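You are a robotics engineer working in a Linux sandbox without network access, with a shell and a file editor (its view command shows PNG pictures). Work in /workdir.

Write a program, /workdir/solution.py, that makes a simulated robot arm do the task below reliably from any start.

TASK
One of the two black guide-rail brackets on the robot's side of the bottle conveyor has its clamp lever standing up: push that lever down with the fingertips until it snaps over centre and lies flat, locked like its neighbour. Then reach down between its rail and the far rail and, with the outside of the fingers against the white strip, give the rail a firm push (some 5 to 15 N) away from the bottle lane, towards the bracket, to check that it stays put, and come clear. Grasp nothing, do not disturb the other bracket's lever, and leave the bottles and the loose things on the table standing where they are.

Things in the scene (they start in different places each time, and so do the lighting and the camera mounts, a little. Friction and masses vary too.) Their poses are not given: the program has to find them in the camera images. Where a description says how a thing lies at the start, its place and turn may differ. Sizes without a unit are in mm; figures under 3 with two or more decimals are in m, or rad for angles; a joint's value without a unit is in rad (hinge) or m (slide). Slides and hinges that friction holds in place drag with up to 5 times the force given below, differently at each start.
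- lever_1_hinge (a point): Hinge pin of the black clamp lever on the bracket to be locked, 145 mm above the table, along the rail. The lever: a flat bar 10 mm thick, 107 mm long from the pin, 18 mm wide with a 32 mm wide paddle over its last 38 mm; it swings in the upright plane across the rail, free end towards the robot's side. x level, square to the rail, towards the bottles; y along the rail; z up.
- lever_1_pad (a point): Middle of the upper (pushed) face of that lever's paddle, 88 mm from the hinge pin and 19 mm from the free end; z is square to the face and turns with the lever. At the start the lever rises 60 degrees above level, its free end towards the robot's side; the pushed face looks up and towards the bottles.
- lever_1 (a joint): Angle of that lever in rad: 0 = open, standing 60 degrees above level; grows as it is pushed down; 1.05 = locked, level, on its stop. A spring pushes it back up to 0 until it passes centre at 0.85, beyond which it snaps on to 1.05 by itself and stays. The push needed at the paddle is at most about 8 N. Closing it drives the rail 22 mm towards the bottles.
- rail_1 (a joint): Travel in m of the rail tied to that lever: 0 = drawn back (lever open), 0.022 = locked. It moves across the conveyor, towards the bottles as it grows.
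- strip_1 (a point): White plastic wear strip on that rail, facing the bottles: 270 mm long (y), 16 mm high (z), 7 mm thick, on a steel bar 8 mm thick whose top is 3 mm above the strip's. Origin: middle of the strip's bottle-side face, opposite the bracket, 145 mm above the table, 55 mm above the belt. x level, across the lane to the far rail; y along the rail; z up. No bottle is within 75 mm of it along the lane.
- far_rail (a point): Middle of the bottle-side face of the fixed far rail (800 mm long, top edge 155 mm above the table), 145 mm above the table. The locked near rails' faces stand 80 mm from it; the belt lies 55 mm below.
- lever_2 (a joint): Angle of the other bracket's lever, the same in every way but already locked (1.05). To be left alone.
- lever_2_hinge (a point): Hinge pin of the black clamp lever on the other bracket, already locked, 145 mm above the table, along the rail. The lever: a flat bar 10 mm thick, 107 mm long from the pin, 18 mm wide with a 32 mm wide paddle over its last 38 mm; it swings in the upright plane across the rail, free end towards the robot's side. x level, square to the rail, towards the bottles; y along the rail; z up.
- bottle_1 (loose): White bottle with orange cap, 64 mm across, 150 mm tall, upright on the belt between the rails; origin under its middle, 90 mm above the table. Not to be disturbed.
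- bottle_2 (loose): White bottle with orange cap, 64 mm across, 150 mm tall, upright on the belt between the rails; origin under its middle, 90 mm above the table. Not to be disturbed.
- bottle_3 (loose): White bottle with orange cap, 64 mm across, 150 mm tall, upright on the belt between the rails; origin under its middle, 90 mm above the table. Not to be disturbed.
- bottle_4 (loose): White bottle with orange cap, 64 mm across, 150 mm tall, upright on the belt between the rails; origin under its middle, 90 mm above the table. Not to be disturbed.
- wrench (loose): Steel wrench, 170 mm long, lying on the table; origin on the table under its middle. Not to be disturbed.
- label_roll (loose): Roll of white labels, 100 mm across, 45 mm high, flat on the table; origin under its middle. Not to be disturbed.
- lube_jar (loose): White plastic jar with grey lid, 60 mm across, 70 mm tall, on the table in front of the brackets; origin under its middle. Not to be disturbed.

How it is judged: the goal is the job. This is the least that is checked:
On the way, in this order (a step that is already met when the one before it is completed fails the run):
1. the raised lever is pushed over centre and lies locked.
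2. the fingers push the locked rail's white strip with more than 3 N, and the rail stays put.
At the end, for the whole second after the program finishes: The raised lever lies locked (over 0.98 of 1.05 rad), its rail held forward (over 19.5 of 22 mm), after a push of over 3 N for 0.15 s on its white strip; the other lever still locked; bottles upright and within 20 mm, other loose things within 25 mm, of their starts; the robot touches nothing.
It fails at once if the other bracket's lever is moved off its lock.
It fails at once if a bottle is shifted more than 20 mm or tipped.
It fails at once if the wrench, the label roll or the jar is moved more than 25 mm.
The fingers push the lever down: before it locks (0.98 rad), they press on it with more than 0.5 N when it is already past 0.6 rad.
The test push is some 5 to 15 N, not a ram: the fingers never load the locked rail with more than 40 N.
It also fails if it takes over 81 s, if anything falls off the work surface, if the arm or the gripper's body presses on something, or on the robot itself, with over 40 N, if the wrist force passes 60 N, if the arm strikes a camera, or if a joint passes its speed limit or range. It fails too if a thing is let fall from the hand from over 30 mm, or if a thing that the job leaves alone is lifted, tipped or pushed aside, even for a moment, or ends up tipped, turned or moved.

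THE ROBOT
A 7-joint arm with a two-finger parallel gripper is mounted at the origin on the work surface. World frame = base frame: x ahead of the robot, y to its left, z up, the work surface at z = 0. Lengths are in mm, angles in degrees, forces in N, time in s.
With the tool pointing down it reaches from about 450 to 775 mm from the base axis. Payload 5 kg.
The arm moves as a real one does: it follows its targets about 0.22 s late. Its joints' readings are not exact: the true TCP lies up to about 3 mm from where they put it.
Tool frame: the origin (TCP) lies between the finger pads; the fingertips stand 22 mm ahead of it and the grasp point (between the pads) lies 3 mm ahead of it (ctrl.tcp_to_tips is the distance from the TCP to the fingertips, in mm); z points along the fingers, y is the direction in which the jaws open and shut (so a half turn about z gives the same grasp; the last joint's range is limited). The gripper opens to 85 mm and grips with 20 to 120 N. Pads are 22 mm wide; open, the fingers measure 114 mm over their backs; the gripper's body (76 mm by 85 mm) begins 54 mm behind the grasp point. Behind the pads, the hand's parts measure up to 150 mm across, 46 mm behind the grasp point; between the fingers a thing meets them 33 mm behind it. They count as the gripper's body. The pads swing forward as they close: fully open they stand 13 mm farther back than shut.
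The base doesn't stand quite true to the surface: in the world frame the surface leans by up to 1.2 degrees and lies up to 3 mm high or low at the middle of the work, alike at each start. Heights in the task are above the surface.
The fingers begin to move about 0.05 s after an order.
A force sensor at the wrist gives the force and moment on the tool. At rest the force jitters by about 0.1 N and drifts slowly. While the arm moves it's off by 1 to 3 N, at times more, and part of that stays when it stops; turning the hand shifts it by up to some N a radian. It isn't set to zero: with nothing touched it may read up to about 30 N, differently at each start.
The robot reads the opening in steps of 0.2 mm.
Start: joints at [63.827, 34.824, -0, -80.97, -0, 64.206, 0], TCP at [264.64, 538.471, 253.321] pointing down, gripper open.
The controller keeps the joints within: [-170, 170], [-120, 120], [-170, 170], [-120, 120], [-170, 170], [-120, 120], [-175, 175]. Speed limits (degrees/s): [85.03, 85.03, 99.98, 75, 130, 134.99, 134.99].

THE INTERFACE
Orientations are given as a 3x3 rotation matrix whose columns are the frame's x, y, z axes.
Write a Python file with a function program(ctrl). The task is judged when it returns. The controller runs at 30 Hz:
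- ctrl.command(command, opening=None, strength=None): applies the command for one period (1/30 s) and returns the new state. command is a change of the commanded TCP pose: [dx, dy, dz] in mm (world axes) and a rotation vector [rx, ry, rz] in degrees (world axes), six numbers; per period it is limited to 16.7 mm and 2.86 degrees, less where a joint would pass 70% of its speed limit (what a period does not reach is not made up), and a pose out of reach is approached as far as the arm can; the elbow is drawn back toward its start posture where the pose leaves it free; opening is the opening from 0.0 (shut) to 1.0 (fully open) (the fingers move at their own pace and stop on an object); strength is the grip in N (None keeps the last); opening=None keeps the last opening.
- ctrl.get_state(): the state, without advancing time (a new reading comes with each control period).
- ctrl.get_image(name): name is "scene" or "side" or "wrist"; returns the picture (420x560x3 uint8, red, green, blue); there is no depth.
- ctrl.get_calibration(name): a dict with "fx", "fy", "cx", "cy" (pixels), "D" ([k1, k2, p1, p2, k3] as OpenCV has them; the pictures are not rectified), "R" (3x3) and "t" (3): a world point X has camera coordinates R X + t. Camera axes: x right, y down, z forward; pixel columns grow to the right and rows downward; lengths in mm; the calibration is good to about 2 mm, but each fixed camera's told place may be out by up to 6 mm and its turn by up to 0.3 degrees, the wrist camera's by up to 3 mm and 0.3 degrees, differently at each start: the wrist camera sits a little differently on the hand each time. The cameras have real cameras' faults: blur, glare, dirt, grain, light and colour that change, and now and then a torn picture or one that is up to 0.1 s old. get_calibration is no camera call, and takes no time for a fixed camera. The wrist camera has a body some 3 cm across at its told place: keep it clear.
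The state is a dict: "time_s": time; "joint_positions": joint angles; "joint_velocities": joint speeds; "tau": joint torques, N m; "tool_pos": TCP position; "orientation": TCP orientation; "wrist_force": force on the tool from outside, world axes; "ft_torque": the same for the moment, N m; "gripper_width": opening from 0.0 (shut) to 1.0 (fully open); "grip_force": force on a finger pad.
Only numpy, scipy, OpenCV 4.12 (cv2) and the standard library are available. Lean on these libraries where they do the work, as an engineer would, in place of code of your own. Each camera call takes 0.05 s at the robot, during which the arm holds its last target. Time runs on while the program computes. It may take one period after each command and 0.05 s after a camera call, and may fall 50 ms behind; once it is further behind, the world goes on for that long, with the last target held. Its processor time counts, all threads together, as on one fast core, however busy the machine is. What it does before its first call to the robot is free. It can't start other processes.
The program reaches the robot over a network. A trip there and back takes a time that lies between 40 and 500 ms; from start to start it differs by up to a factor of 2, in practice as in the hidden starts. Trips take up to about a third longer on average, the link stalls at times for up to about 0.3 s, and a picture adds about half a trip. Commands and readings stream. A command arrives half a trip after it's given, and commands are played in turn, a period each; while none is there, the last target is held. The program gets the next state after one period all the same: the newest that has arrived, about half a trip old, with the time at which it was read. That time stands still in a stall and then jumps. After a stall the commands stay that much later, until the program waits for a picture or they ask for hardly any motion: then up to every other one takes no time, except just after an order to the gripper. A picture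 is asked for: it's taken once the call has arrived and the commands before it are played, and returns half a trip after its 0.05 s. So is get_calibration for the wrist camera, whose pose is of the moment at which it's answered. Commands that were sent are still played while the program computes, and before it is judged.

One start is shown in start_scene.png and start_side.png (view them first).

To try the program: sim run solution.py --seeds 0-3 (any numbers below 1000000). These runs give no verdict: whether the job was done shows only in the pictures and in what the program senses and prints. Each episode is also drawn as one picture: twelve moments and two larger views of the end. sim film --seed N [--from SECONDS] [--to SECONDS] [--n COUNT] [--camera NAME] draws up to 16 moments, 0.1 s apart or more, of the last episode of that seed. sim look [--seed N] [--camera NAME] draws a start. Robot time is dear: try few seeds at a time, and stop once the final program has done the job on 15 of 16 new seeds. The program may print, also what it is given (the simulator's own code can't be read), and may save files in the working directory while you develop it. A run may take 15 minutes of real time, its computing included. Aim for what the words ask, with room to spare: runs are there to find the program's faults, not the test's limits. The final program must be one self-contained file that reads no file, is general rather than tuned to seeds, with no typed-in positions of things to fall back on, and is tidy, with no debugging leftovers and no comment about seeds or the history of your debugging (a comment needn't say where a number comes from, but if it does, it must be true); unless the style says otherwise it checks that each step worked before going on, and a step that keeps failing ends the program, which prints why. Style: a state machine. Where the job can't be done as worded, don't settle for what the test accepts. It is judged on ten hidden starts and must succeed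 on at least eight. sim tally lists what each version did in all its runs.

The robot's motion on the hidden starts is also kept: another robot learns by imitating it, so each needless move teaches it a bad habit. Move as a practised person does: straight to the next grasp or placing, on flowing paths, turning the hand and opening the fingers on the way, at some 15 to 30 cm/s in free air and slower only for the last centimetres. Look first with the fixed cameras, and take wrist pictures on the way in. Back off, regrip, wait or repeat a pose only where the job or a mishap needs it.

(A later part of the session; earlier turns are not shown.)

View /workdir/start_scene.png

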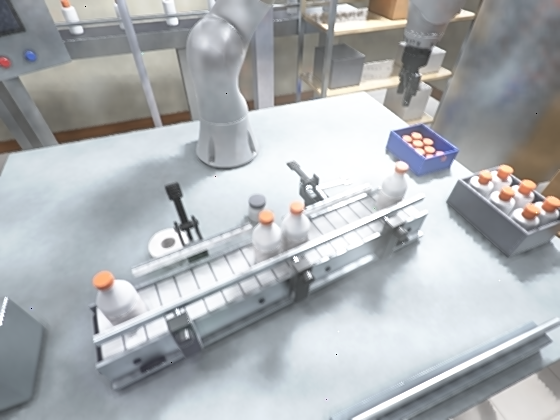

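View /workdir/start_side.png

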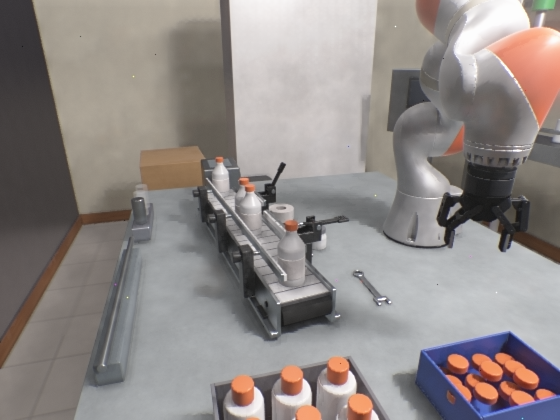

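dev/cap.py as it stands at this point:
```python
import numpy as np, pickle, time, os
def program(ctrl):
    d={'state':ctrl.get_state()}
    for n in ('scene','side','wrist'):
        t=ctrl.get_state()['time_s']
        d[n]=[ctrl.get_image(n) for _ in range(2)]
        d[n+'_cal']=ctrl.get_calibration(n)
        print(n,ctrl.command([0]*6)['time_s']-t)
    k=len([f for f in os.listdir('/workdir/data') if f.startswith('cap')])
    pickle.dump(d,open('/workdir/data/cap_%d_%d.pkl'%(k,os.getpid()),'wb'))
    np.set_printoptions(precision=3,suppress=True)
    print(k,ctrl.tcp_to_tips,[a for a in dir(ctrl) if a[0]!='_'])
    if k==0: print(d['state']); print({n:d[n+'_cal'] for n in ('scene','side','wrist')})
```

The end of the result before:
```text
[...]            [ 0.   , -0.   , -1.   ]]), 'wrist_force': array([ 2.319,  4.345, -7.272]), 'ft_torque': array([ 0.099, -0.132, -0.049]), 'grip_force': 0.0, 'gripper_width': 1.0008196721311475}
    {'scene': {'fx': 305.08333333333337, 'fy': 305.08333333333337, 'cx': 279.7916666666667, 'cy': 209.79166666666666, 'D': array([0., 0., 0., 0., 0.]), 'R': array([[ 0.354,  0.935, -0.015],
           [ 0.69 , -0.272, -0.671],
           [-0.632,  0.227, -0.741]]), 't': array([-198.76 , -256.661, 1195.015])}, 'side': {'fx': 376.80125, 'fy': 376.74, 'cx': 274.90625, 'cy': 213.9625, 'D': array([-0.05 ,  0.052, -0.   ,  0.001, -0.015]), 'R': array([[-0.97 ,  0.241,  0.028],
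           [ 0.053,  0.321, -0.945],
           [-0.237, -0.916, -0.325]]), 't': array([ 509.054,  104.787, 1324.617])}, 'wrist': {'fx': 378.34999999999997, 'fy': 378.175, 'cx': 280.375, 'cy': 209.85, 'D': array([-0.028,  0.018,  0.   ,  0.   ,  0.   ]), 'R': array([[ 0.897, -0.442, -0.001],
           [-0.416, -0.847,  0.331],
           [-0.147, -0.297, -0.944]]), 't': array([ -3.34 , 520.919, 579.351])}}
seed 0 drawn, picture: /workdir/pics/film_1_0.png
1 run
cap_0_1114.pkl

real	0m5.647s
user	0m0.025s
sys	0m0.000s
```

```bash
cd /workdir; for s in 1 2 3 4 5 6 7 8 9 10 11; do sim run dev/cap.py --seeds $s-$s | grep -E "ran|scene"; done; ls data
cat > dev/ld.py <<'E'
import pickle,glob,numpy as np,cv2
def load(k): return pickle.load(open(glob.glob('/workdir/data/cap_%d_*.pkl'%k)[0],'rb'))
def save(n,im): cv2.imwrite('/workdir/pics/'+n+'.png',im[...,::-1] if im.ndim==3 else im)
E
cd dev; python3 -c "
from ld import *
for n in ('scene','side'):
    ims=[load(k)[n][0] for k in range(12)]
    save('all_'+n,np.vstack([np.hstack(ims[i:i+3]) for i in range(0,12,3)]))
for k in range(12):
    d=load(k)
    for n in ('scene','side','wrist'):
        c=d[n+'_cal']; print(n,np.round(-c['R'].T@c['t']),np.round(c['R'][2],3),end=' ')
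    print()
"
```

View /workdir/pics/all_scene.png

View /workdir/pics/all_side.png

```text
seed 1: ran (5.38 s)
    scene 1.0083
seed 2: ran (5.03 s)
    scene 0.925
seed 3: ran (4.25 s)
    scene 0.7417
seed 4: ran (4.66 s)
    scene 0.8333
seed 5: ran (3.78 s)
    scene 0.625
seed 6: ran (3.83 s)
    scene 0.6417
seed 7: ran (5.22 s)
    scene 0.9667
seed 8: ran (3.93 s)
    scene 0.6667
seed 9: ran (5.08 s)
    scene 0.9333
seed 10: ran (4.8 s)
    scene 0.875
seed 11: ran (3.89 s)
    scene 0.6583
cap_0_1114.pkl
cap_10_9573.pkl
cap_11_10417.pkl
cap_1_1973.pkl
cap_2_2817.pkl
cap_3_3661.pkl
cap_4_4505.pkl
cap_5_5351.pkl
cap_6_6197.pkl
cap_7_7041.pkl
cap_8_7885.pkl
cap_9_8729.pkl
scene [1002. -155.  710.] [-0.632  0.227 -0.741] side [ 802. 1057.  515.] [-0.237 -0.916 -0.325] wrist [305. 611. 374.] [-0.147 -0.297 -0.944] 
scene [1005. -177.  672.] [-0.647  0.273 -0.712] side [ 802. 1071.  529.] [-0.24  -0.912 -0.334] wrist [305. 611. 374.] [-0.147 -0.297 -0.944] 
scene [1022. -149.  696.] [-0.645  0.203 -0.736] side [ 798. 1076.  551.] [-0.217 -0.911 -0.35 ] wrist [305. 611. 374.] [-0.147 -0.297 -0.944] 
scene [1021. -164.  697.] [-0.64   0.223 -0.735] side [ 781. 1081.  516.] [-0.231 -0.925 -0.303] wrist [305. 611. 374.] [-0.147 -0.297 -0.944] 
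scene [1018. -139.  697.] [-0.665  0.228 -0.711] side [ 817. 1044.  544.] [-0.268 -0.902 -0.338] wrist [305. 611. 374.] [-0.147 -0.297 -0.944] 
scene [1009. -167.  696.] [-0.635  0.243 -0.733] side [ 785. 1068.  535.] [-0.23  -0.919 -0.321] wrist [305. 611. 374.] [-0.147 -0.297 -0.944] 
scene [1004. -161.  703.] [-0.634  0.249 -0.732] side [ 802. 1057.  528.] [-0.254 -0.915 -0.312] wrist [305. 611. 374.] [-0.147 -0.297 -0.944] 
scene [ 996. -173.  672.] [-0.642  0.244 -0.727] side [ 784. 1053.  536.] [-0.238 -0.905 -0.353] wrist [305. 611. 374.] [-0.147 -0.297 -0.944] 
scene [1035. -156.  671.] [-0.691  0.216 -0.689] side [ 817. 1059.  553.] [-0.253 -0.908 -0.335] wrist [305. 611. 374.] [-0.147 -0.297 -0.944] 
scene [1010. -148.  683.] [-0.651  0.244 -0.719] side [ 815. 1074.  537.] [-0.236 -0.91  -0.34 ] wrist [305. 611. 374.] [-0.147 -0.297 -0.944] 
scene [1005. -150.  694.] [-0.617  0.238 -0.75 ] side [ 819. 1076.  553.] [-0.244 -0.908 -0.34 ] wrist [305. 611. 374.] [-0.147 -0.297 -0.944] 
scene [ 997. -139.  695.] [-0.647  0.207 -0.734] side [ 809. 1055.  557.] [-0.262 -0.896 -0.359] wrist [305. 611. 374.] [-0.147 -0.297 -0.944]
```

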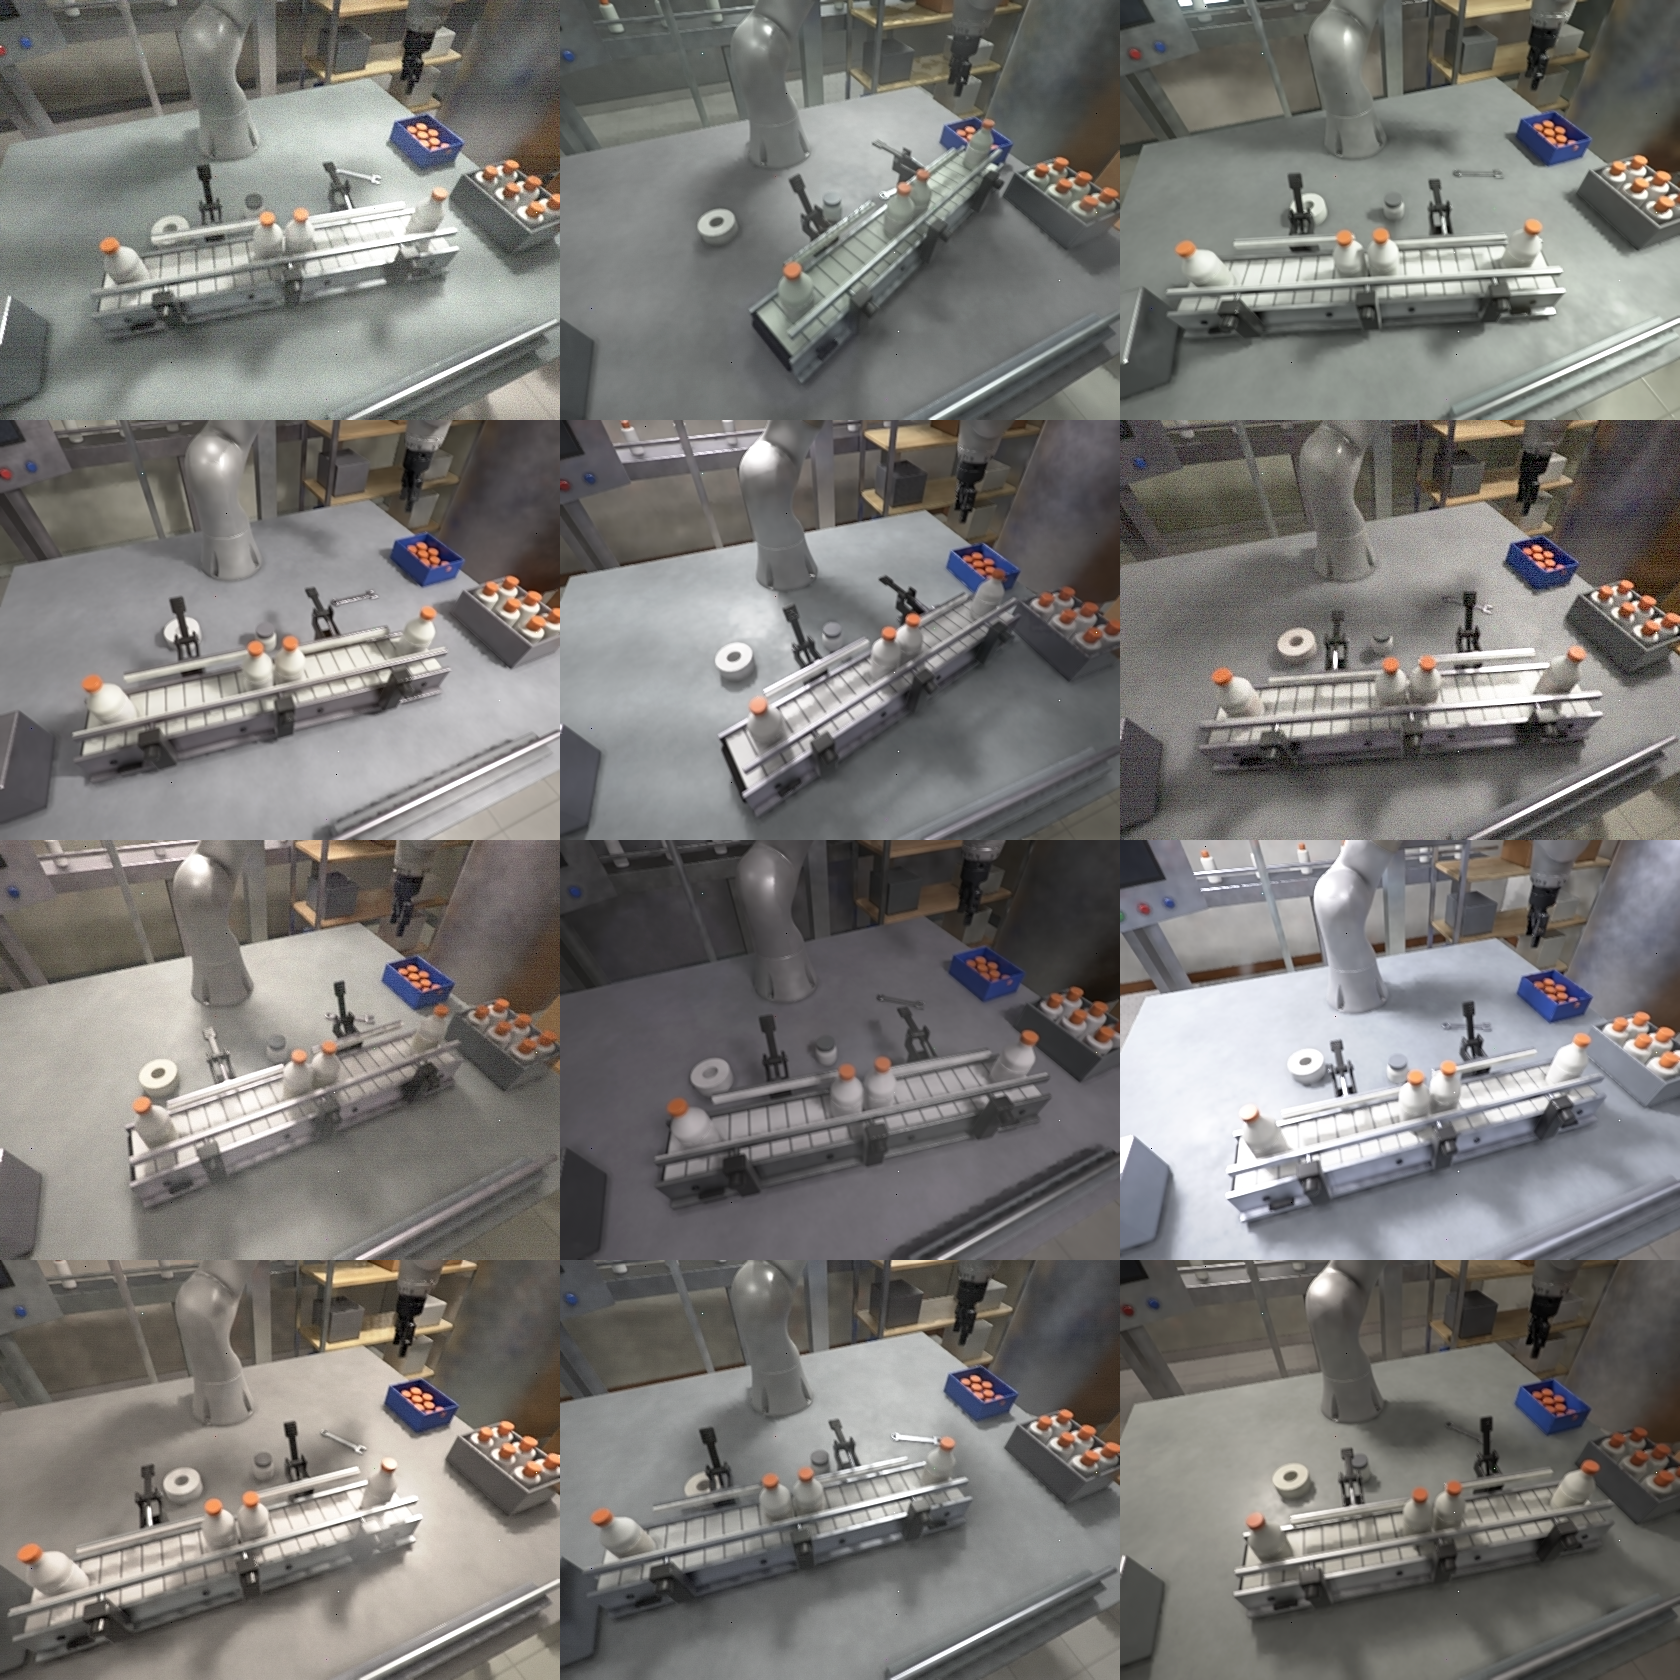

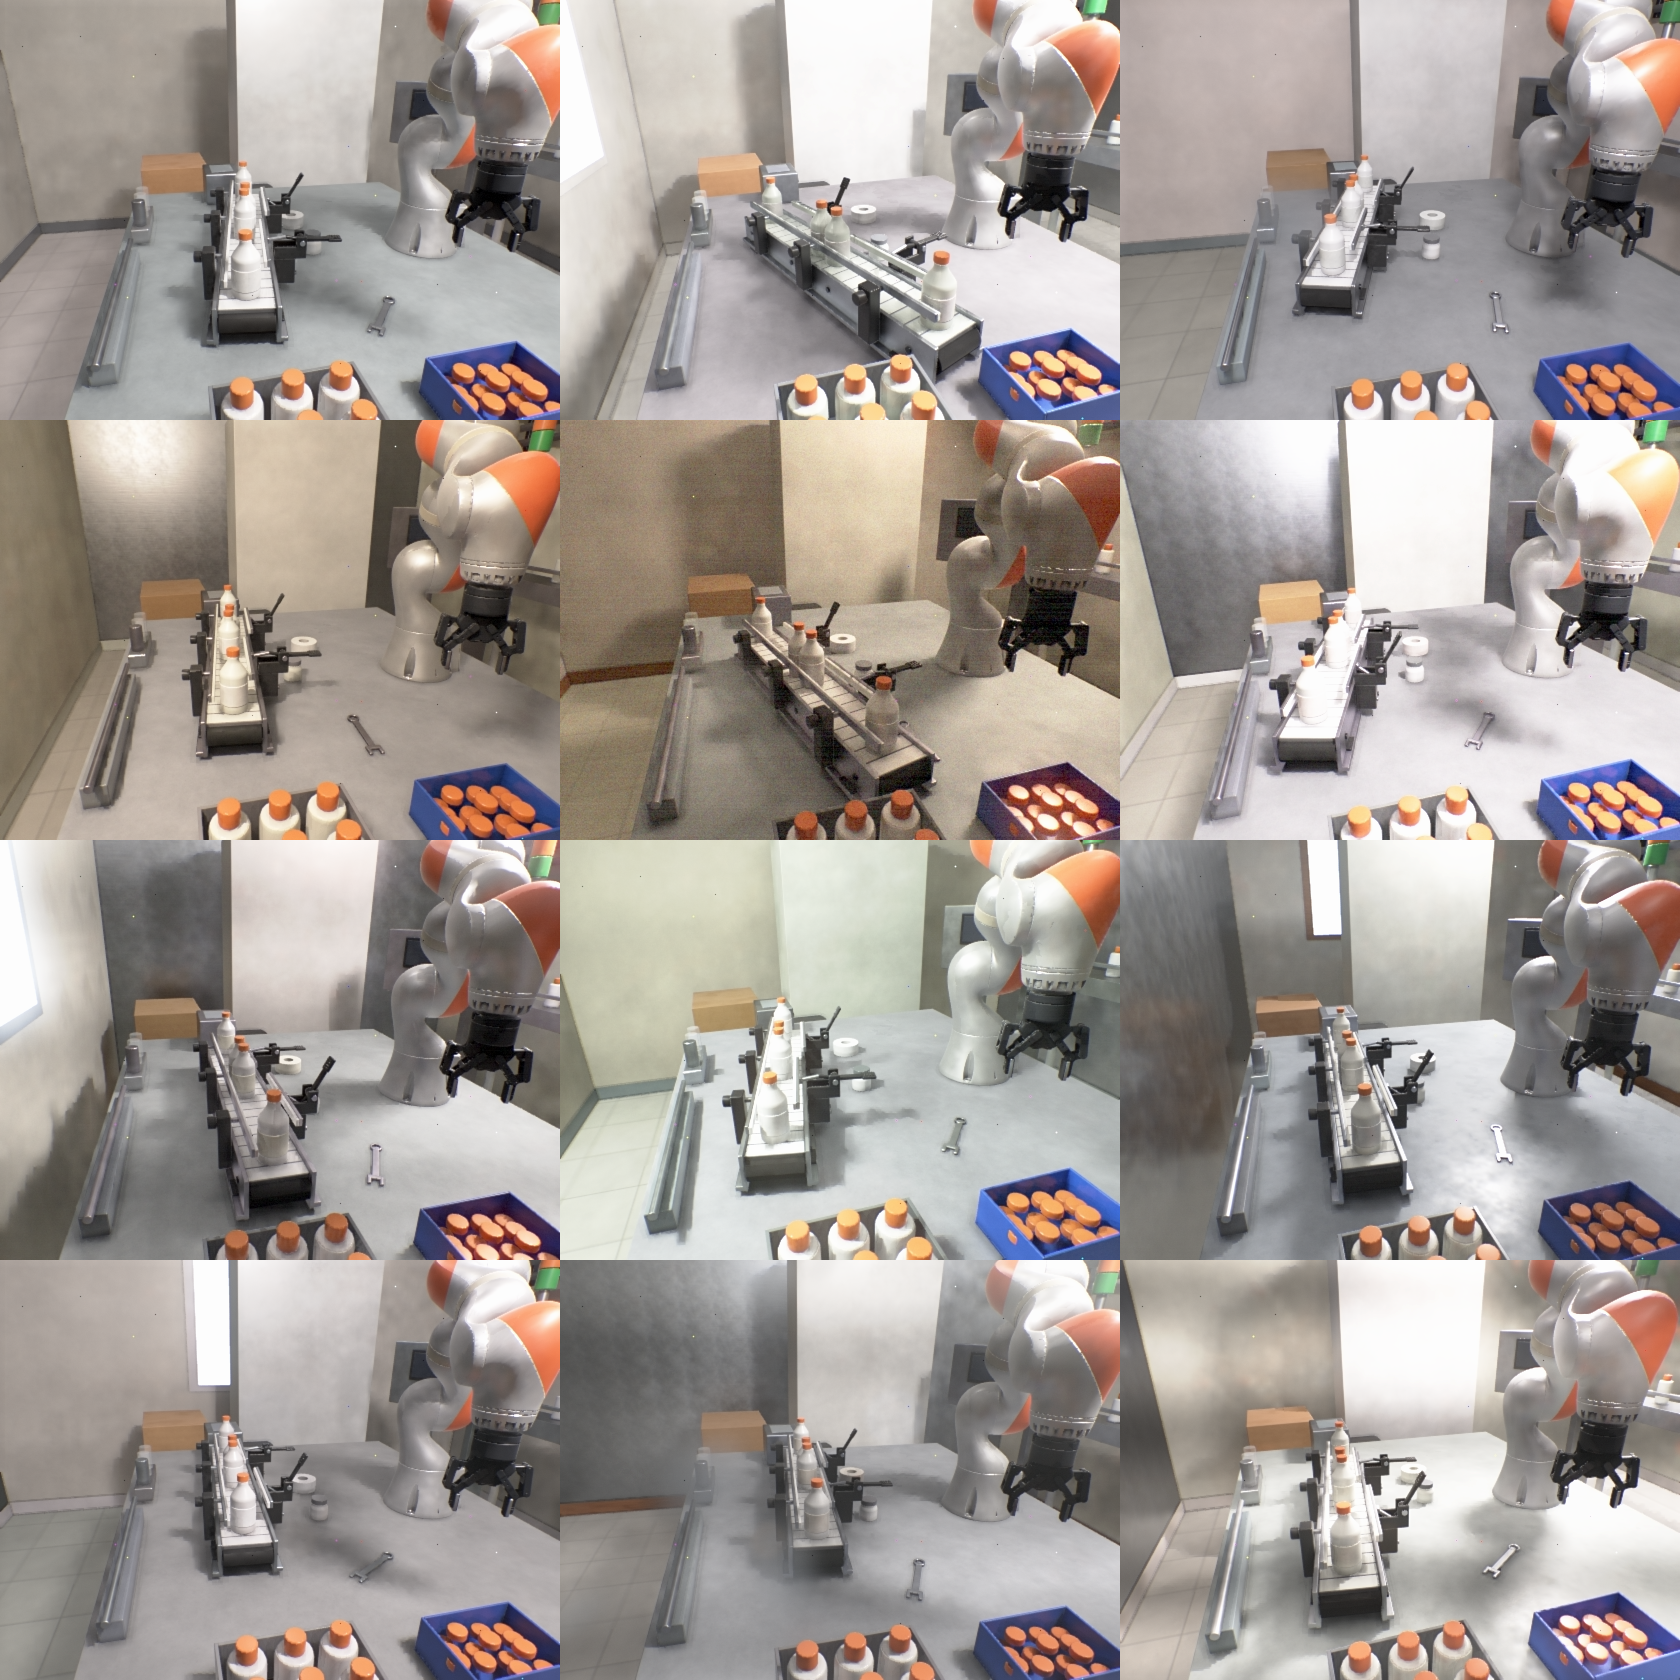

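```bash
cd /workdir/dev; cat >> ld.py <<'E'
def proj(c,X):
    X=np.asarray(X,float).reshape(-1,3)
    K=np.array([[c['fx'],0,c['cx']],[0,c['fy'],c['cy']],[0,0,1]])
    return cv2.projectPoints(X,cv2.Rodrigues(np.array(c['R']))[0],np.array(c['t'],float),K,np.array(c['D'],float))[0].reshape(-1,2)
def ray(c,uv):
    K=np.array([[c['fx'],0,c['cx']],[0,c['fy'],c['cy']],[0,0,1]])
    p=cv2.undistortPoints(np.asarray(uv,float).reshape(-1,1,2),K,np.array(c['D'],float)).reshape(-1,2)
    d=np.c_[p,np.ones(len(p))]@c['R']
    return -c['R'].T@c['t'],d/np.linalg.norm(d,axis=1)[:,None]
def onz(c,uv,z):
    o,d=ray(c,uv); return o+d*((z-o[2])/d[:,2])[:,None]
E
python3 -c "
from ld import *
def z(k,n,x,y,w,h,s=5):
    d=load(k); im=(np.mean(d[n],0)).astype(np.uint8)
    return cv2.resize(im[y:y+h,x:x+w],None,fx=s,fy=s,interpolation=cv2.INTER_CUBIC)
save('z',np.vstack([z(2,'scene',90,160,320,130),np.hstack([z(3,'side',180,155,160,150),z(11,'side',170,160,160,150)])]))
for k in range(12):
    d=load(k); im=cv2.GaussianBlur(d['scene'][0],(0,0),1).astype(float)
    m=((im[...,0]-im[...,2])/(im.sum(2)+30)>0.14)&(im[...,0]>im[...,1]*1.12)
    n,l,s,c=cv2.connectedComponentsWithStats(m.astype(np.uint8))
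    P=onz(d['scene_cal'],c[1:],235)
    print(k,[(int(p[0]),int(p[1]),int(a)) for p,a in zip(P,s[1:,4]) if a>15 and p[0]>300 and p[1]<520])
"
```

View /workdir/pics/z.png

```text
0 [(487, 446, 302), (668, 484, 134), (728, 483, 156), (688, 319, 28), (788, 482, 193), (626, 23, 104), (611, -43, 143), (563, -347, 239)]
1 [(471, 493, 46), (482, 413, 103), (679, 460, 128), (584, 203, 55), (736, 461, 160), (608, 140, 64), (706, -140, 221)]
2 [(505, 438, 447), (676, 479, 154), (736, 476, 174), (795, 481, 256), (752, 198, 185), (667, -78, 192), (647, -145, 190), (563, -433, 238)]
3 [(508, 428, 447), (677, 470, 167), (691, 285, 155), (659, -19, 194), (645, -85, 208), (613, -385, 277)]
4 [(506, 441, 484), (670, 482, 152), (730, 481, 170), (613, 168, 195), (634, 99, 157), (792, 479, 206), (710, -186, 159)]
5 [(498, 429, 425), (675, 468, 151), (734, 467, 175), (793, 466, 203), (850, 469, 59), (794, 273, 173), (686, -63, 214), (707, 1, 181), (596, -356, 284)]
6 [(497, 433, 426), (631, 393, 146), (672, 476, 152), (731, 476, 181), (634, 95, 144), (632, 26, 136), (852, 480, 74), (625, -282, 232)]
7 [(505, 421, 363), (675, 467, 173), (735, 464, 193), (793, 470, 285), (738, 327, 230), (678, 31, 167), (667, -37, 181), (615, -331, 300)]
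8 [(528, 414, 346), (694, 456, 151), (706, 343, 142), (752, 456, 190), (809, 455, 233), (682, 50, 139), (681, -17, 156), (668, -309, 34)]
9 [(499, 437, 458), (674, 475, 159), (733, 474, 194), (792, 473, 220), (683, 204, 44), (654, -76, 230), (645, -144, 253), (626, -445, 396)]
10 [(501, 438, 420), (676, 479, 154), (736, 479, 175), (648, 234, 110), (795, 477, 204), (612, -72, 147), (601, -141, 178), (565, -440, 270)]
11 [(495, 431, 436), (669, 472, 193), (714, 358, 245), (787, 476, 321), (672, 73, 189), (666, 5, 194), (624, -294, 174)]
```

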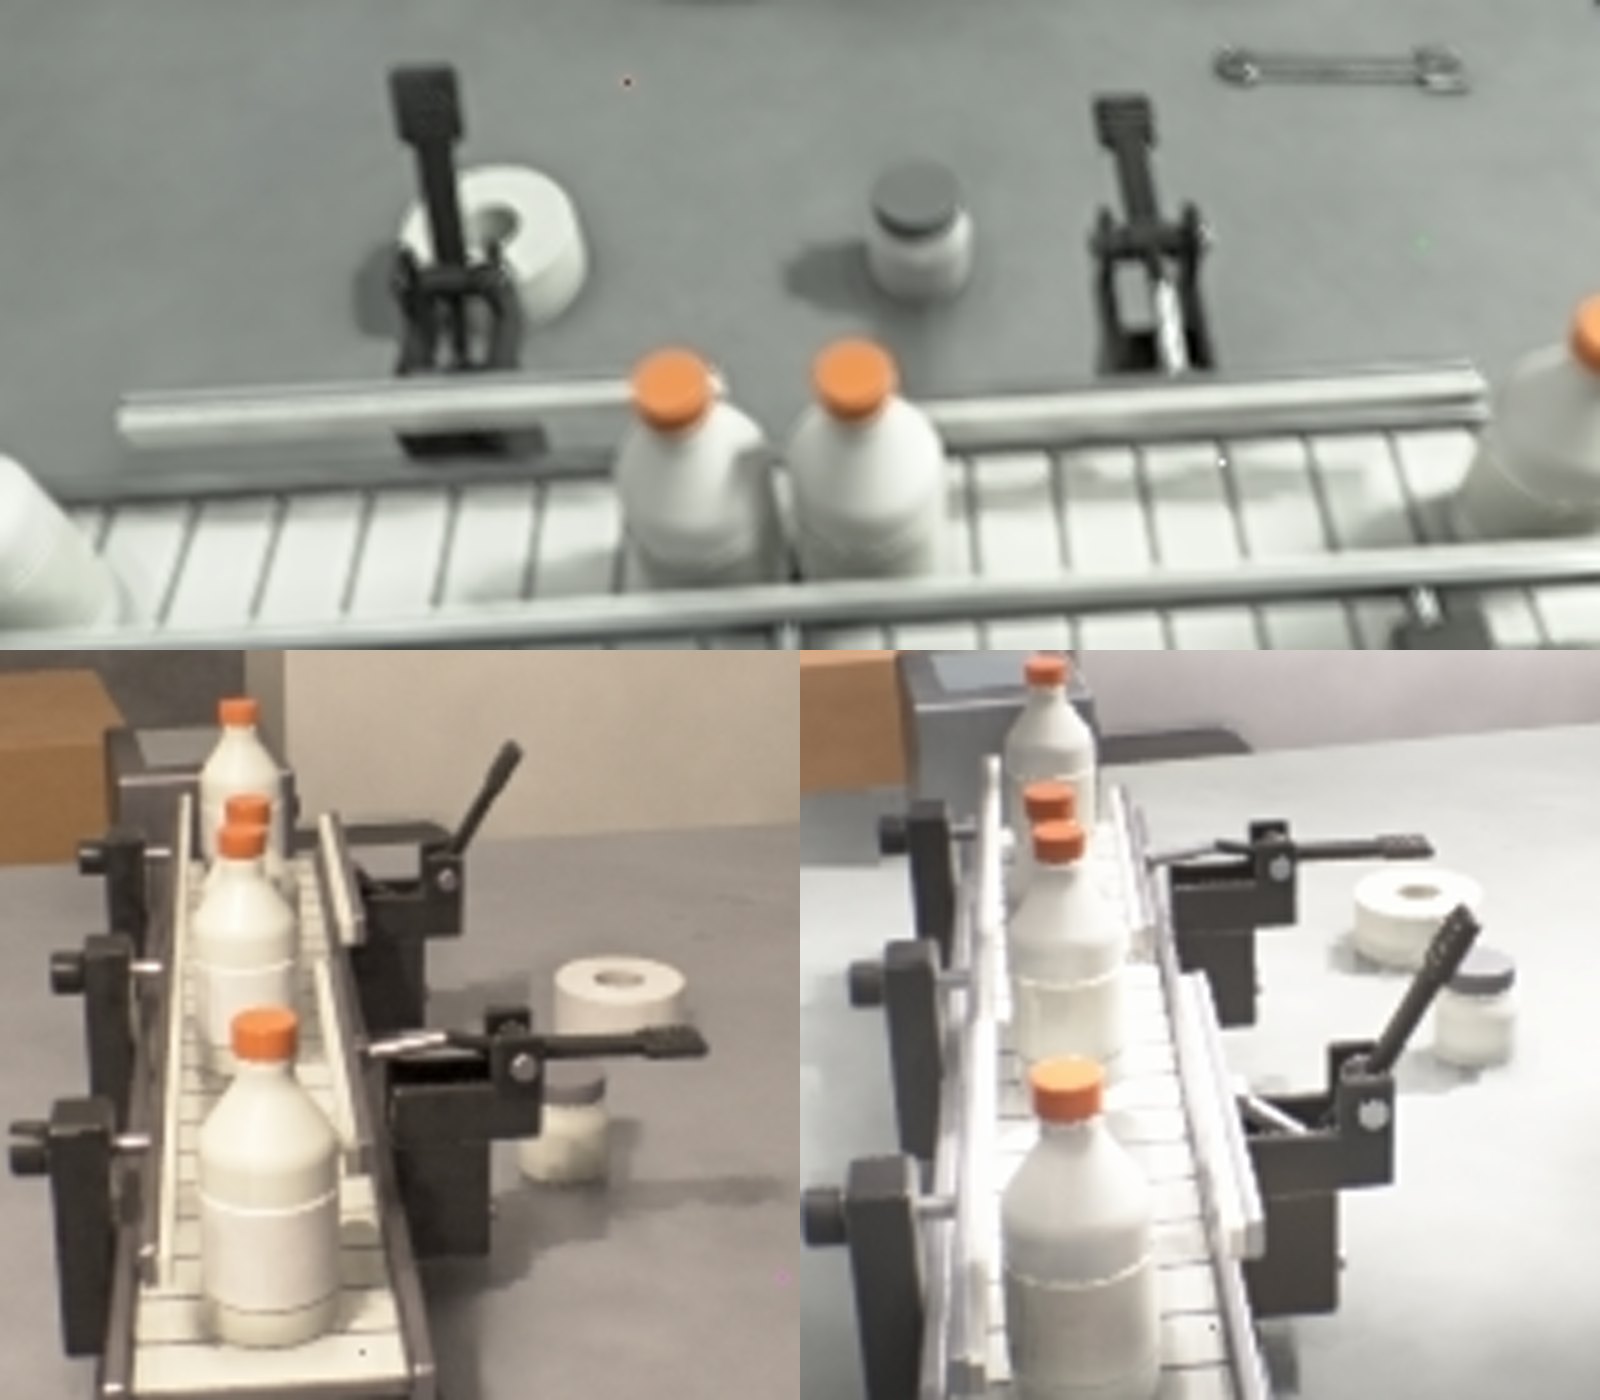

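```bash
cd /workdir/dev; cat > rect.py <<'E'
from ld import *
caps={0:[(688,319),(626,23),(611,-43),(563,-347)],1:[(482,413),(584,203),(608,140),(706,-140)],2:[(752,198),(667,-78),(647,-145),(563,-433)],3:[(691,285),(659,-19),(645,-85),(613,-385)],5:[(794,273),(707,1),(686,-63),(596,-356)],7:[(738,327),(678,31),(667,-37),(615,-331)],9:[(683,204),(654,-76),(645,-144),(626,-445)],10:[(648,234),(612,-72),(601,-141),(565,-440)],11:[(714,358),(672,73),(666,5),(624,-294)],6:[(631,393),(634,95),(632,26),(625,-282)]}
def frame(k):
    P=np.array(caps[k],float); c=P[1:3].mean(0); u=np.linalg.svd(P-P.mean(0))[2][0]; u*=np.sign(u[1]); n=np.array([u[1],-u[0]])
    c=c+n*((P.mean(0)-c)@n)
    return c,n,u,(P-c)@np.c_[n,u]
if __name__=='__main__':
  out=[]
  for k in caps:
    d=load(k); c,n,u,L=frame(k); print(k,c.round(),np.degrees(np.arctan2(n[1],n[0])).round(1),L.round().tolist())
    ys,xs=np.meshgrid(np.arange(-420,420.),np.arange(-300,100.))
    X=np.c_[c+xs.reshape(-1,1)*n+ys.reshape(-1,1)*u,np.full(xs.size,150)]
    uv=proj(d['scene_cal'],X).reshape(*xs.shape,2).astype(np.float32)
    im=cv2.remap(np.mean(d['scene'],0).astype(np.uint8),uv,None,cv2.INTER_CUBIC)
    for x in range(-300,100,50): im[x+300,::4]=(255,0,0)
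    for y in range(-400,401,50): im[::4,y+420]=(255,0,0)
    out.append(im)
  save('z',np.vstack([np.hstack(out[i:i+2]) for i in range(0,10,2)]))
E
python3 rect.py
```

View /workdir/pics/z.png

```text
0 [622. -11.] -10.6 [[4.0, 336.0], [-3.0, 34.0], [-5.0, -34.0], [4.0, -341.0]]
1 [589. 169.] 21.9 [[-8.0, 267.0], [8.0, 34.0], [7.0, -34.0], [-7.0, -330.0]]
2 [ 658. -112.] -16.7 [[1.0, 324.0], [-1.0, 35.0], [-1.0, -35.0], [1.0, -335.0]]
3 [652. -52.] -6.7 [[-0.0, 339.0], [3.0, 34.0], [-3.0, -34.0], [0.0, -335.0]]
5 [697. -31.] -17.5 [[1.0, 319.0], [-0.0, 34.0], [-1.0, -34.0], [1.0, -340.0]]
7 [674.  -3.] -10.6 [[2.0, 336.0], [-3.0, 34.0], [-1.0, -34.0], [2.0, -333.0]]
9 [ 652. -110.] -5.0 [[3.0, 316.0], [-1.0, 34.0], [-4.0, -34.0], [3.0, -336.0]]
10 [ 606. -106.] -7.0 [[-0.0, 343.0], [1.0, 35.0], [-1.0, -35.0], [-0.0, -336.0]]
11 [669.  39.] -7.8 [[1.0, 322.0], [-2.0, 34.0], [1.0, -34.0], [0.0, -336.0]]
6 [631.  61.] -0.5 [[-3.0, 332.0], [3.0, 35.0], [2.0, -35.0], [-2.0, -343.0]]
```

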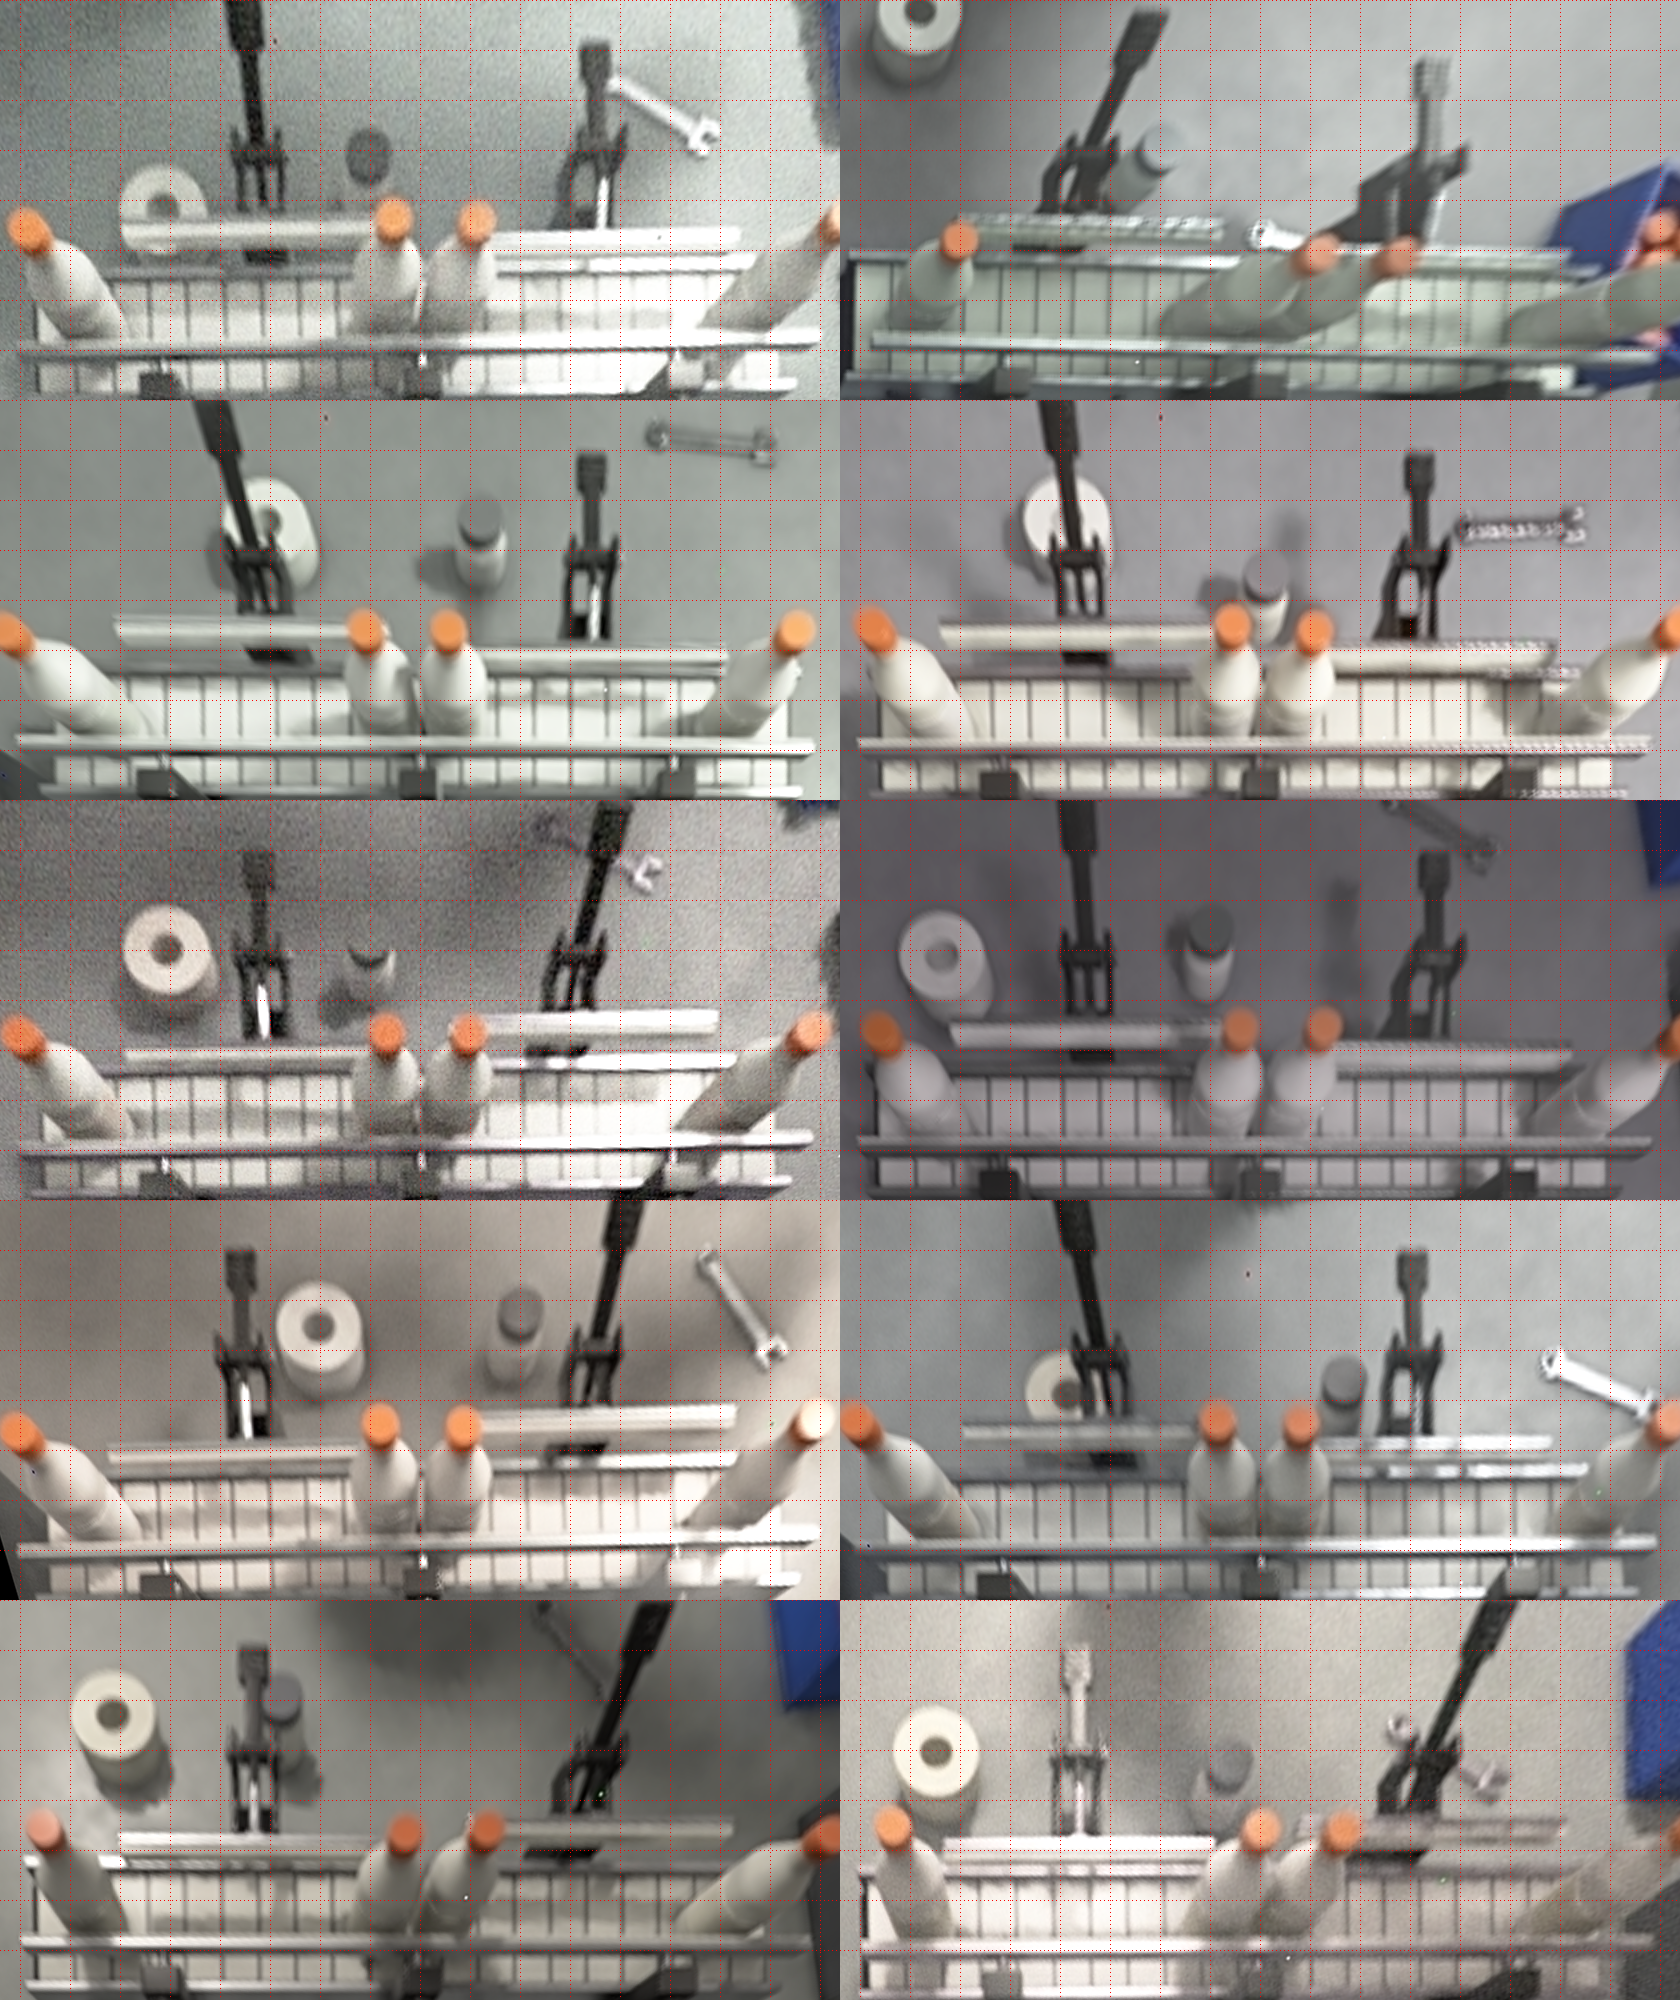

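```bash
cd /workdir/dev; cat > vis.py <<'E'
import itertools, numpy as np, cv2
from scipy.ndimage import map_coordinates
UP=np.array([0,0,1.])
PIN_Z=145.; CAP_Z=233.; PIN_BACK=143.; OPEN=np.radians(60)
class View:
    def __init__(s,image,cal):
        s.K=np.array([[cal['fx'],0,cal['cx']],[0,cal['fy'],cal['cy']],[0,0,1]])
        s.R=np.asarray(cal['R'],float); s.t=np.asarray(cal['t'],float); s.eye=-s.R.T@s.t
        s.rgb=cv2.undistort(image,s.K,np.asarray(cal['D'],float))
        g=cv2.cvtColor(s.rgb,cv2.COLOR_RGB2GRAY).astype(np.float32)
        s.tone=np.sqrt(cv2.GaussianBlur(g,(0,0),0.8)/np.median(g)+0.02)
    def project(s,P):
        c=(P@s.R.T+s.t)@s.K.T
        return c[...,:2]/c[...,2:]
    def on_level(s,uv,z):
        d=np.c_[uv,np.ones(len(uv))]@np.linalg.inv(s.K).T@s.R
        return s.eye+d*((z-s.eye[2])/d[:,2:])
    def sample(s,uv):
        uv=uv.astype(np.float32)
        return cv2.remap(s.tone,uv,None,cv2.INTER_LINEAR,borderMode=cv2.BORDER_REPLICATE)
def find_caps(v):
    rgb=cv2.GaussianBlur(v.rgb,(0,0),1.0).astype(np.float32)
    rgb/=np.median(rgb[::4,::4].reshape(-1,3),axis=0)/100
    r,g,b=cv2.split(rgb)
    m=((r-b)/(r+g+b+30)>0.11)&(r>1.1*g)
    _,_,st,c=cv2.connectedComponentsWithStats(m.astype(np.uint8))
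    P=v.on_level(c[1:],CAP_Z)
    size=np.sqrt(st[1:,4])*(P@v.R[2]+v.t[2])/v.K[0,0]
    ok=(size>10)&(size<50)&(np.hypot(P[:,0],P[:,1])<1000)&(P[:,0]>200)
    return P[ok,:2]
def lanes(caps):
    out=[]
    for a,b in itertools.combinations(range(len(caps)),2):
        gap=caps[b]-caps[a]; L=np.linalg.norm(gap)
        if not 55<L<100: continue
        mid=(caps[a]+caps[b])/2; u=gap/L; rel=caps-mid; dist=np.linalg.norm(rel,axis=1)
        ends=[i for i in range(len(caps)) if 270<dist[i]<380 and abs(rel[i]@u)>0.96*dist[i]]
        groups=[[i] for i in ends]+[[i,j] for i,j in itertools.combinations(ends,2) if rel[i]@rel[j]<0]
        for g in groups:
            P=caps[[a,b]+g]; c=P.mean(0); n=np.linalg.svd(P-c)[2][1]; n=n*np.sign(n@mid)
            off=np.abs((P-c)@n).max()
            if off<9: out.append((len(g)-off/10,mid+n*((c-mid)@n),n,P))
    return sorted(out,key=lambda l:-l[0])
def axes(n): return np.array([[n[0],-n[1],0],[n[1],n[0],0],[0,0,1]])
def outline(v,pin,A,rise):
    """points & outward image normals"""
    d=A@np.array([-np.cos(rise),0,np.sin(rise)]); f=A@np.array([np.sin(rise),0,np.cos(rise)])
    B=np.array([d,A[:,1],f])
    eye=B@(v.eye-pin)
    pts=[];tan=[];ins=[]
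    for r0,r1,w in ((22,69,9),(69,107,16)):
        for side in (-1,1):
            for top in (-1,1):
                if (side*eye[1]>w)!=(top*eye[2]>5):
                    for r in np.arange(r0+3,r1-2,4.):
                        pts.append([r,side*w,top*5]);tan.append([1,0,0]);ins.append([r,0,0])
    for top in (-1,1):
        if (eye[0]>107)!=(top*eye[2]>5):
            for y in np.arange(-12,13,3.): pts.append([107,y,top*5]);tan.append([0,1,0]);ins.append([88,y,0])
        if (eye[0]<69)!=(top*eye[2]>5):
            for side in (-1,1):
                if side*eye[1]>-16 or abs(eye[1])<abs(eye[2])*0.5:
                    for y in (12,14): pts.append([69,side*y,top*5]);tan.append([0,1,0]);ins.append([88,side*y,0])
    for side in (-1,1):
        if (eye[0]>107)!=(side*eye[1]>16):
            for z in (-2,2): pts.append([107,side*16,z]);tan.append([0,0,1]);ins.append([88,0,z])
    P,T,I=(np.array(a,float)@B for a in (pts,tan,ins))
    p=v.project(pin+P); t=v.project(pin+P+T)-p; N=t[:,::-1]*[1,-1]; N/=np.linalg.norm(N,axis=1)[:,None]
    N*=np.sign(np.sum(N*(p-v.project(pin+I)),1))[:,None]
    return P,N
def score(v,pins,A,rise,gap=1.3):
    P,N=outline(v,pins.mean(0),A,rise)
    uv=v.project(pins[:,None]+P)
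    return np.tanh((v.sample(uv+gap*N)-v.sample(uv-gap*N))/0.2).mean(1)
def grid(*r): return np.stack(np.meshgrid(*r,indexing='ij'),-1).reshape(-1,len(r))
E
cat > t1.py <<'E'
from ld import *; from vis import *; import time
out=[]
for k in range(12):
    d=load(k); t=time.time(); V=[View(d[n][0],d[n+'_cal']) for n in ('scene','side')]
    L=lanes(find_caps(V[0])); q,mid,n,P=L[0]; A=axes(n); print(k,[round(l[0],2) for l in L],mid.round(),np.degrees(np.arctan2(n[1],n[0])).round(1))
    best=[]
    for side in (-1,1):
        for rise in (OPEN,0):
            s=''
            for v,g in zip(V,(grid(np.arange(-16,17,2.)-PIN_BACK,side*np.arange(130,210,2.),[PIN_Z]),None)):
                if g is None: g=b+grid(np.arange(-14,15,2.),[0],np.arange(-14,15,2.))
                pins=np.r_[mid,0]+g@A.T; sc=score(v,pins,A,rise); b=g[sc.argmax()]; s+='  %.2f %s'%(sc.max(),b)
                if v is V[0]: b0=(sc.max(),pins[sc.argmax()],rise)
                else: best.append(b0+(pins[sc.argmax()],))
            print('   ',side,round(rise),s)
    print(time.time()-t)
E
python3 t1.py
```

```text
0 [np.float64(1.44), np.float64(0.9), np.float64(0.73)] [621. -10.] -10.6
    -1 1   0.86 [-149. -162.  145.]  0.93 [-135. -162.  137.]
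    -1 0   0.56 [-159. -170.  145.]  0.05 [-173. -170.  141.]
    1 1   0.31 [-127.  154.  145.]  0.07 [-139.  154.  131.]
    1 0   0.73 [-155.  178.  145.]  0.77 [-145.  178.  139.]
0.028589487075805664
1 [np.float64(1.74), np.float64(0.97), np.float64(0.93)] [591. 174.] 20.4
    -1 1   0.80 [-143. -180.  145.]  0.89 [-151. -180.  139.]
    -1 0   0.31 [-137. -160.  145.]  0.13 [-149. -160.  149.]
    1 1   0.05 [-127.  172.  145.]  0.15 [-113.  172.  131.]
    1 0   0.62 [-143.  166.  145.]  0.48 [-157.  166.  133.]
0.028192520141601562
2 [np.float64(1.88), np.float64(0.99), np.float64(0.96)] [ 657. -112.] -16.6
    -1 1   0.81 [-145. -166.  145.]  0.90 [-135. -166.  135.]
    -1 0   0.42 [-153. -182.  145.]  0.13 [-145. -182.  159.]
    1 1   0.32 [-127.  164.  145.]  0.24 [-113.  164.  147.]
    1 0   0.77 [-141.  174.  145.]  0.68 [-139.  174.  133.]
0.024255037307739258
3 [np.float64(1.68), np.float64(0.67), np.float64(0.66)] [651. -52.] -6.7
    -1 1   0.86 [-143. -184.  145.]  0.88 [-145. -184.  149.]
    -1 0   0.56 [-159. -194.  145.]  0.05 [-153. -194.  159.]
    1 1   0.26 [-127.  142.  145.]  0.15 [-141.  142.  131.]
    1 0   0.74 [-143.  162.  145.]  0.84 [-149.  162.  143.]
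0.023827314376831055
4 [np.float64(0.85), np.float64(0.49), np.float64(0.46), np.float64(0.4)] [622. 135.] 14.9
    -1 1   0.79 [-145. -166.  145.]  0.91 [-139. -166.  139.]
    -1 0   0.42 [-147. -154.  145.]  0.19 [-133. -154.  139.]
    1 1   0.14 [-159.  136.  145.]  0.02 [-165.  136.  159.]
    1 0   0.89 [-139.  168.  145.]  0.80 [-131.  168.  139.]
0.023227214813232422
5 [np.float64(1.89), np.float64(0.96), np.float64(0.93)] [696. -31.] -17.3
    -1 1   0.26 [-127. -154.  145.]  0.08 [-139. -154.  135.]
    -1 0   0.59 [-145. -162.  145.]  0.64 [-143. -162.  141.]
    1 1   0.80 [-145.  160.  145.]  0.82 [-149.  160.  131.]
    1 0   0.47 [-145.  170.  145.]  0.15 [-151.  170.  147.]
0.027948617935180664
6 [np.float64(1.72), np.float64(0.98), np.float64(0.89)] [630.  62.] -0.5
    -1 1   0.21 [-127. -200.  145.]  0.11 [-133. -200.  131.]
    -1 0   0.25 [-127. -200.  145.]  0.82 [-141. -200.  139.]
    1 1   0.89 [-143.  168.  145.]  0.89 [-153.  168.  135.]
    1 0   0.34 [-157.  198.  145.]  0.17 [-171.  198.  159.]
0.02569580078125
7 [np.float64(1.72), np.float64(0.99), np.float64(0.89)] [674.  -3.] -10.6
    -1 1   0.76 [-147. -174.  145.]  0.80 [-137. -174.  141.]
    -1 0   0.48 [-159. -180.  145.]  0.11 [-147. -180.  135.]
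    1 1   0.18 [-127.  156.  145.]  0.01 [-121.  156.  131.]
    1 0   0.64 [-143.  176.  145.]  0.73 [-143.  176.  139.]
0.029277801513671875
8 [np.float64(1.5), np.float64(0.84), np.float64(0.71)] [683.  17.] -3.3
    -1 1   0.45 [-127. -168.  145.]  0.12 [-135. -168.  131.]
    -1 0   0.81 [-149. -170.  145.]  0.89 [-157. -170.  149.]
    1 1   0.73 [-143.  162.  145.]  0.80 [-157.  162.  137.]
    1 0   0.34 [-127.  178.  145.]  0.16 [-113.  178.  143.]
0.028136730194091797
9 [np.float64(1.56), np.float64(0.94), np.float64(0.8)] [ 652. -110.] -5.0
    -1 1   0.18 [-127. -162.  145.]  0.06 [-119. -162.  131.]
    -1 0   0.63 [-145. -180.  145.]  0.69 [-133. -180.  137.]
    1 1   0.89 [-151.  176.  145.]  0.78 [-145.  176.  131.]
    1 0   0.49 [-159.  188.  145.]  0.07 [-145.  188.  133.]
0.025173425674438477
10 [np.float64(1.88), np.float64(0.89), np.float64(0.88)] [ 605. -107.] -7.0
    -1 1   0.85 [-143. -160.  145.]  0.93 [-139. -160.  141.]
    -1 0   0.48 [-147. -170.  145.]  0.11 [-153. -170.  159.]
    1 1   0.30 [-127.  140.  145.]  0.07 [-123.  140.  153.]
    1 0   0.81 [-145.  154.  145.]  0.68 [-145.  154.  141.]
0.02362060546875
11 [np.float64(1.77), np.float64(0.85), np.float64(0.82)] [669.  40.] -7.8
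    -1 1   0.40 [-127. -164.  145.]  0.10 [-123. -164.  139.]
    -1 0   0.71 [-149. -168.  145.]  0.86 [-137. -168.  145.]
    1 1   0.81 [-145.  178.  145.]  0.83 [-141.  178.  133.]
    1 0   0.39 [-127.  194.  145.]  0.18 [-113.  194.  159.]
0.024524927139282227
```

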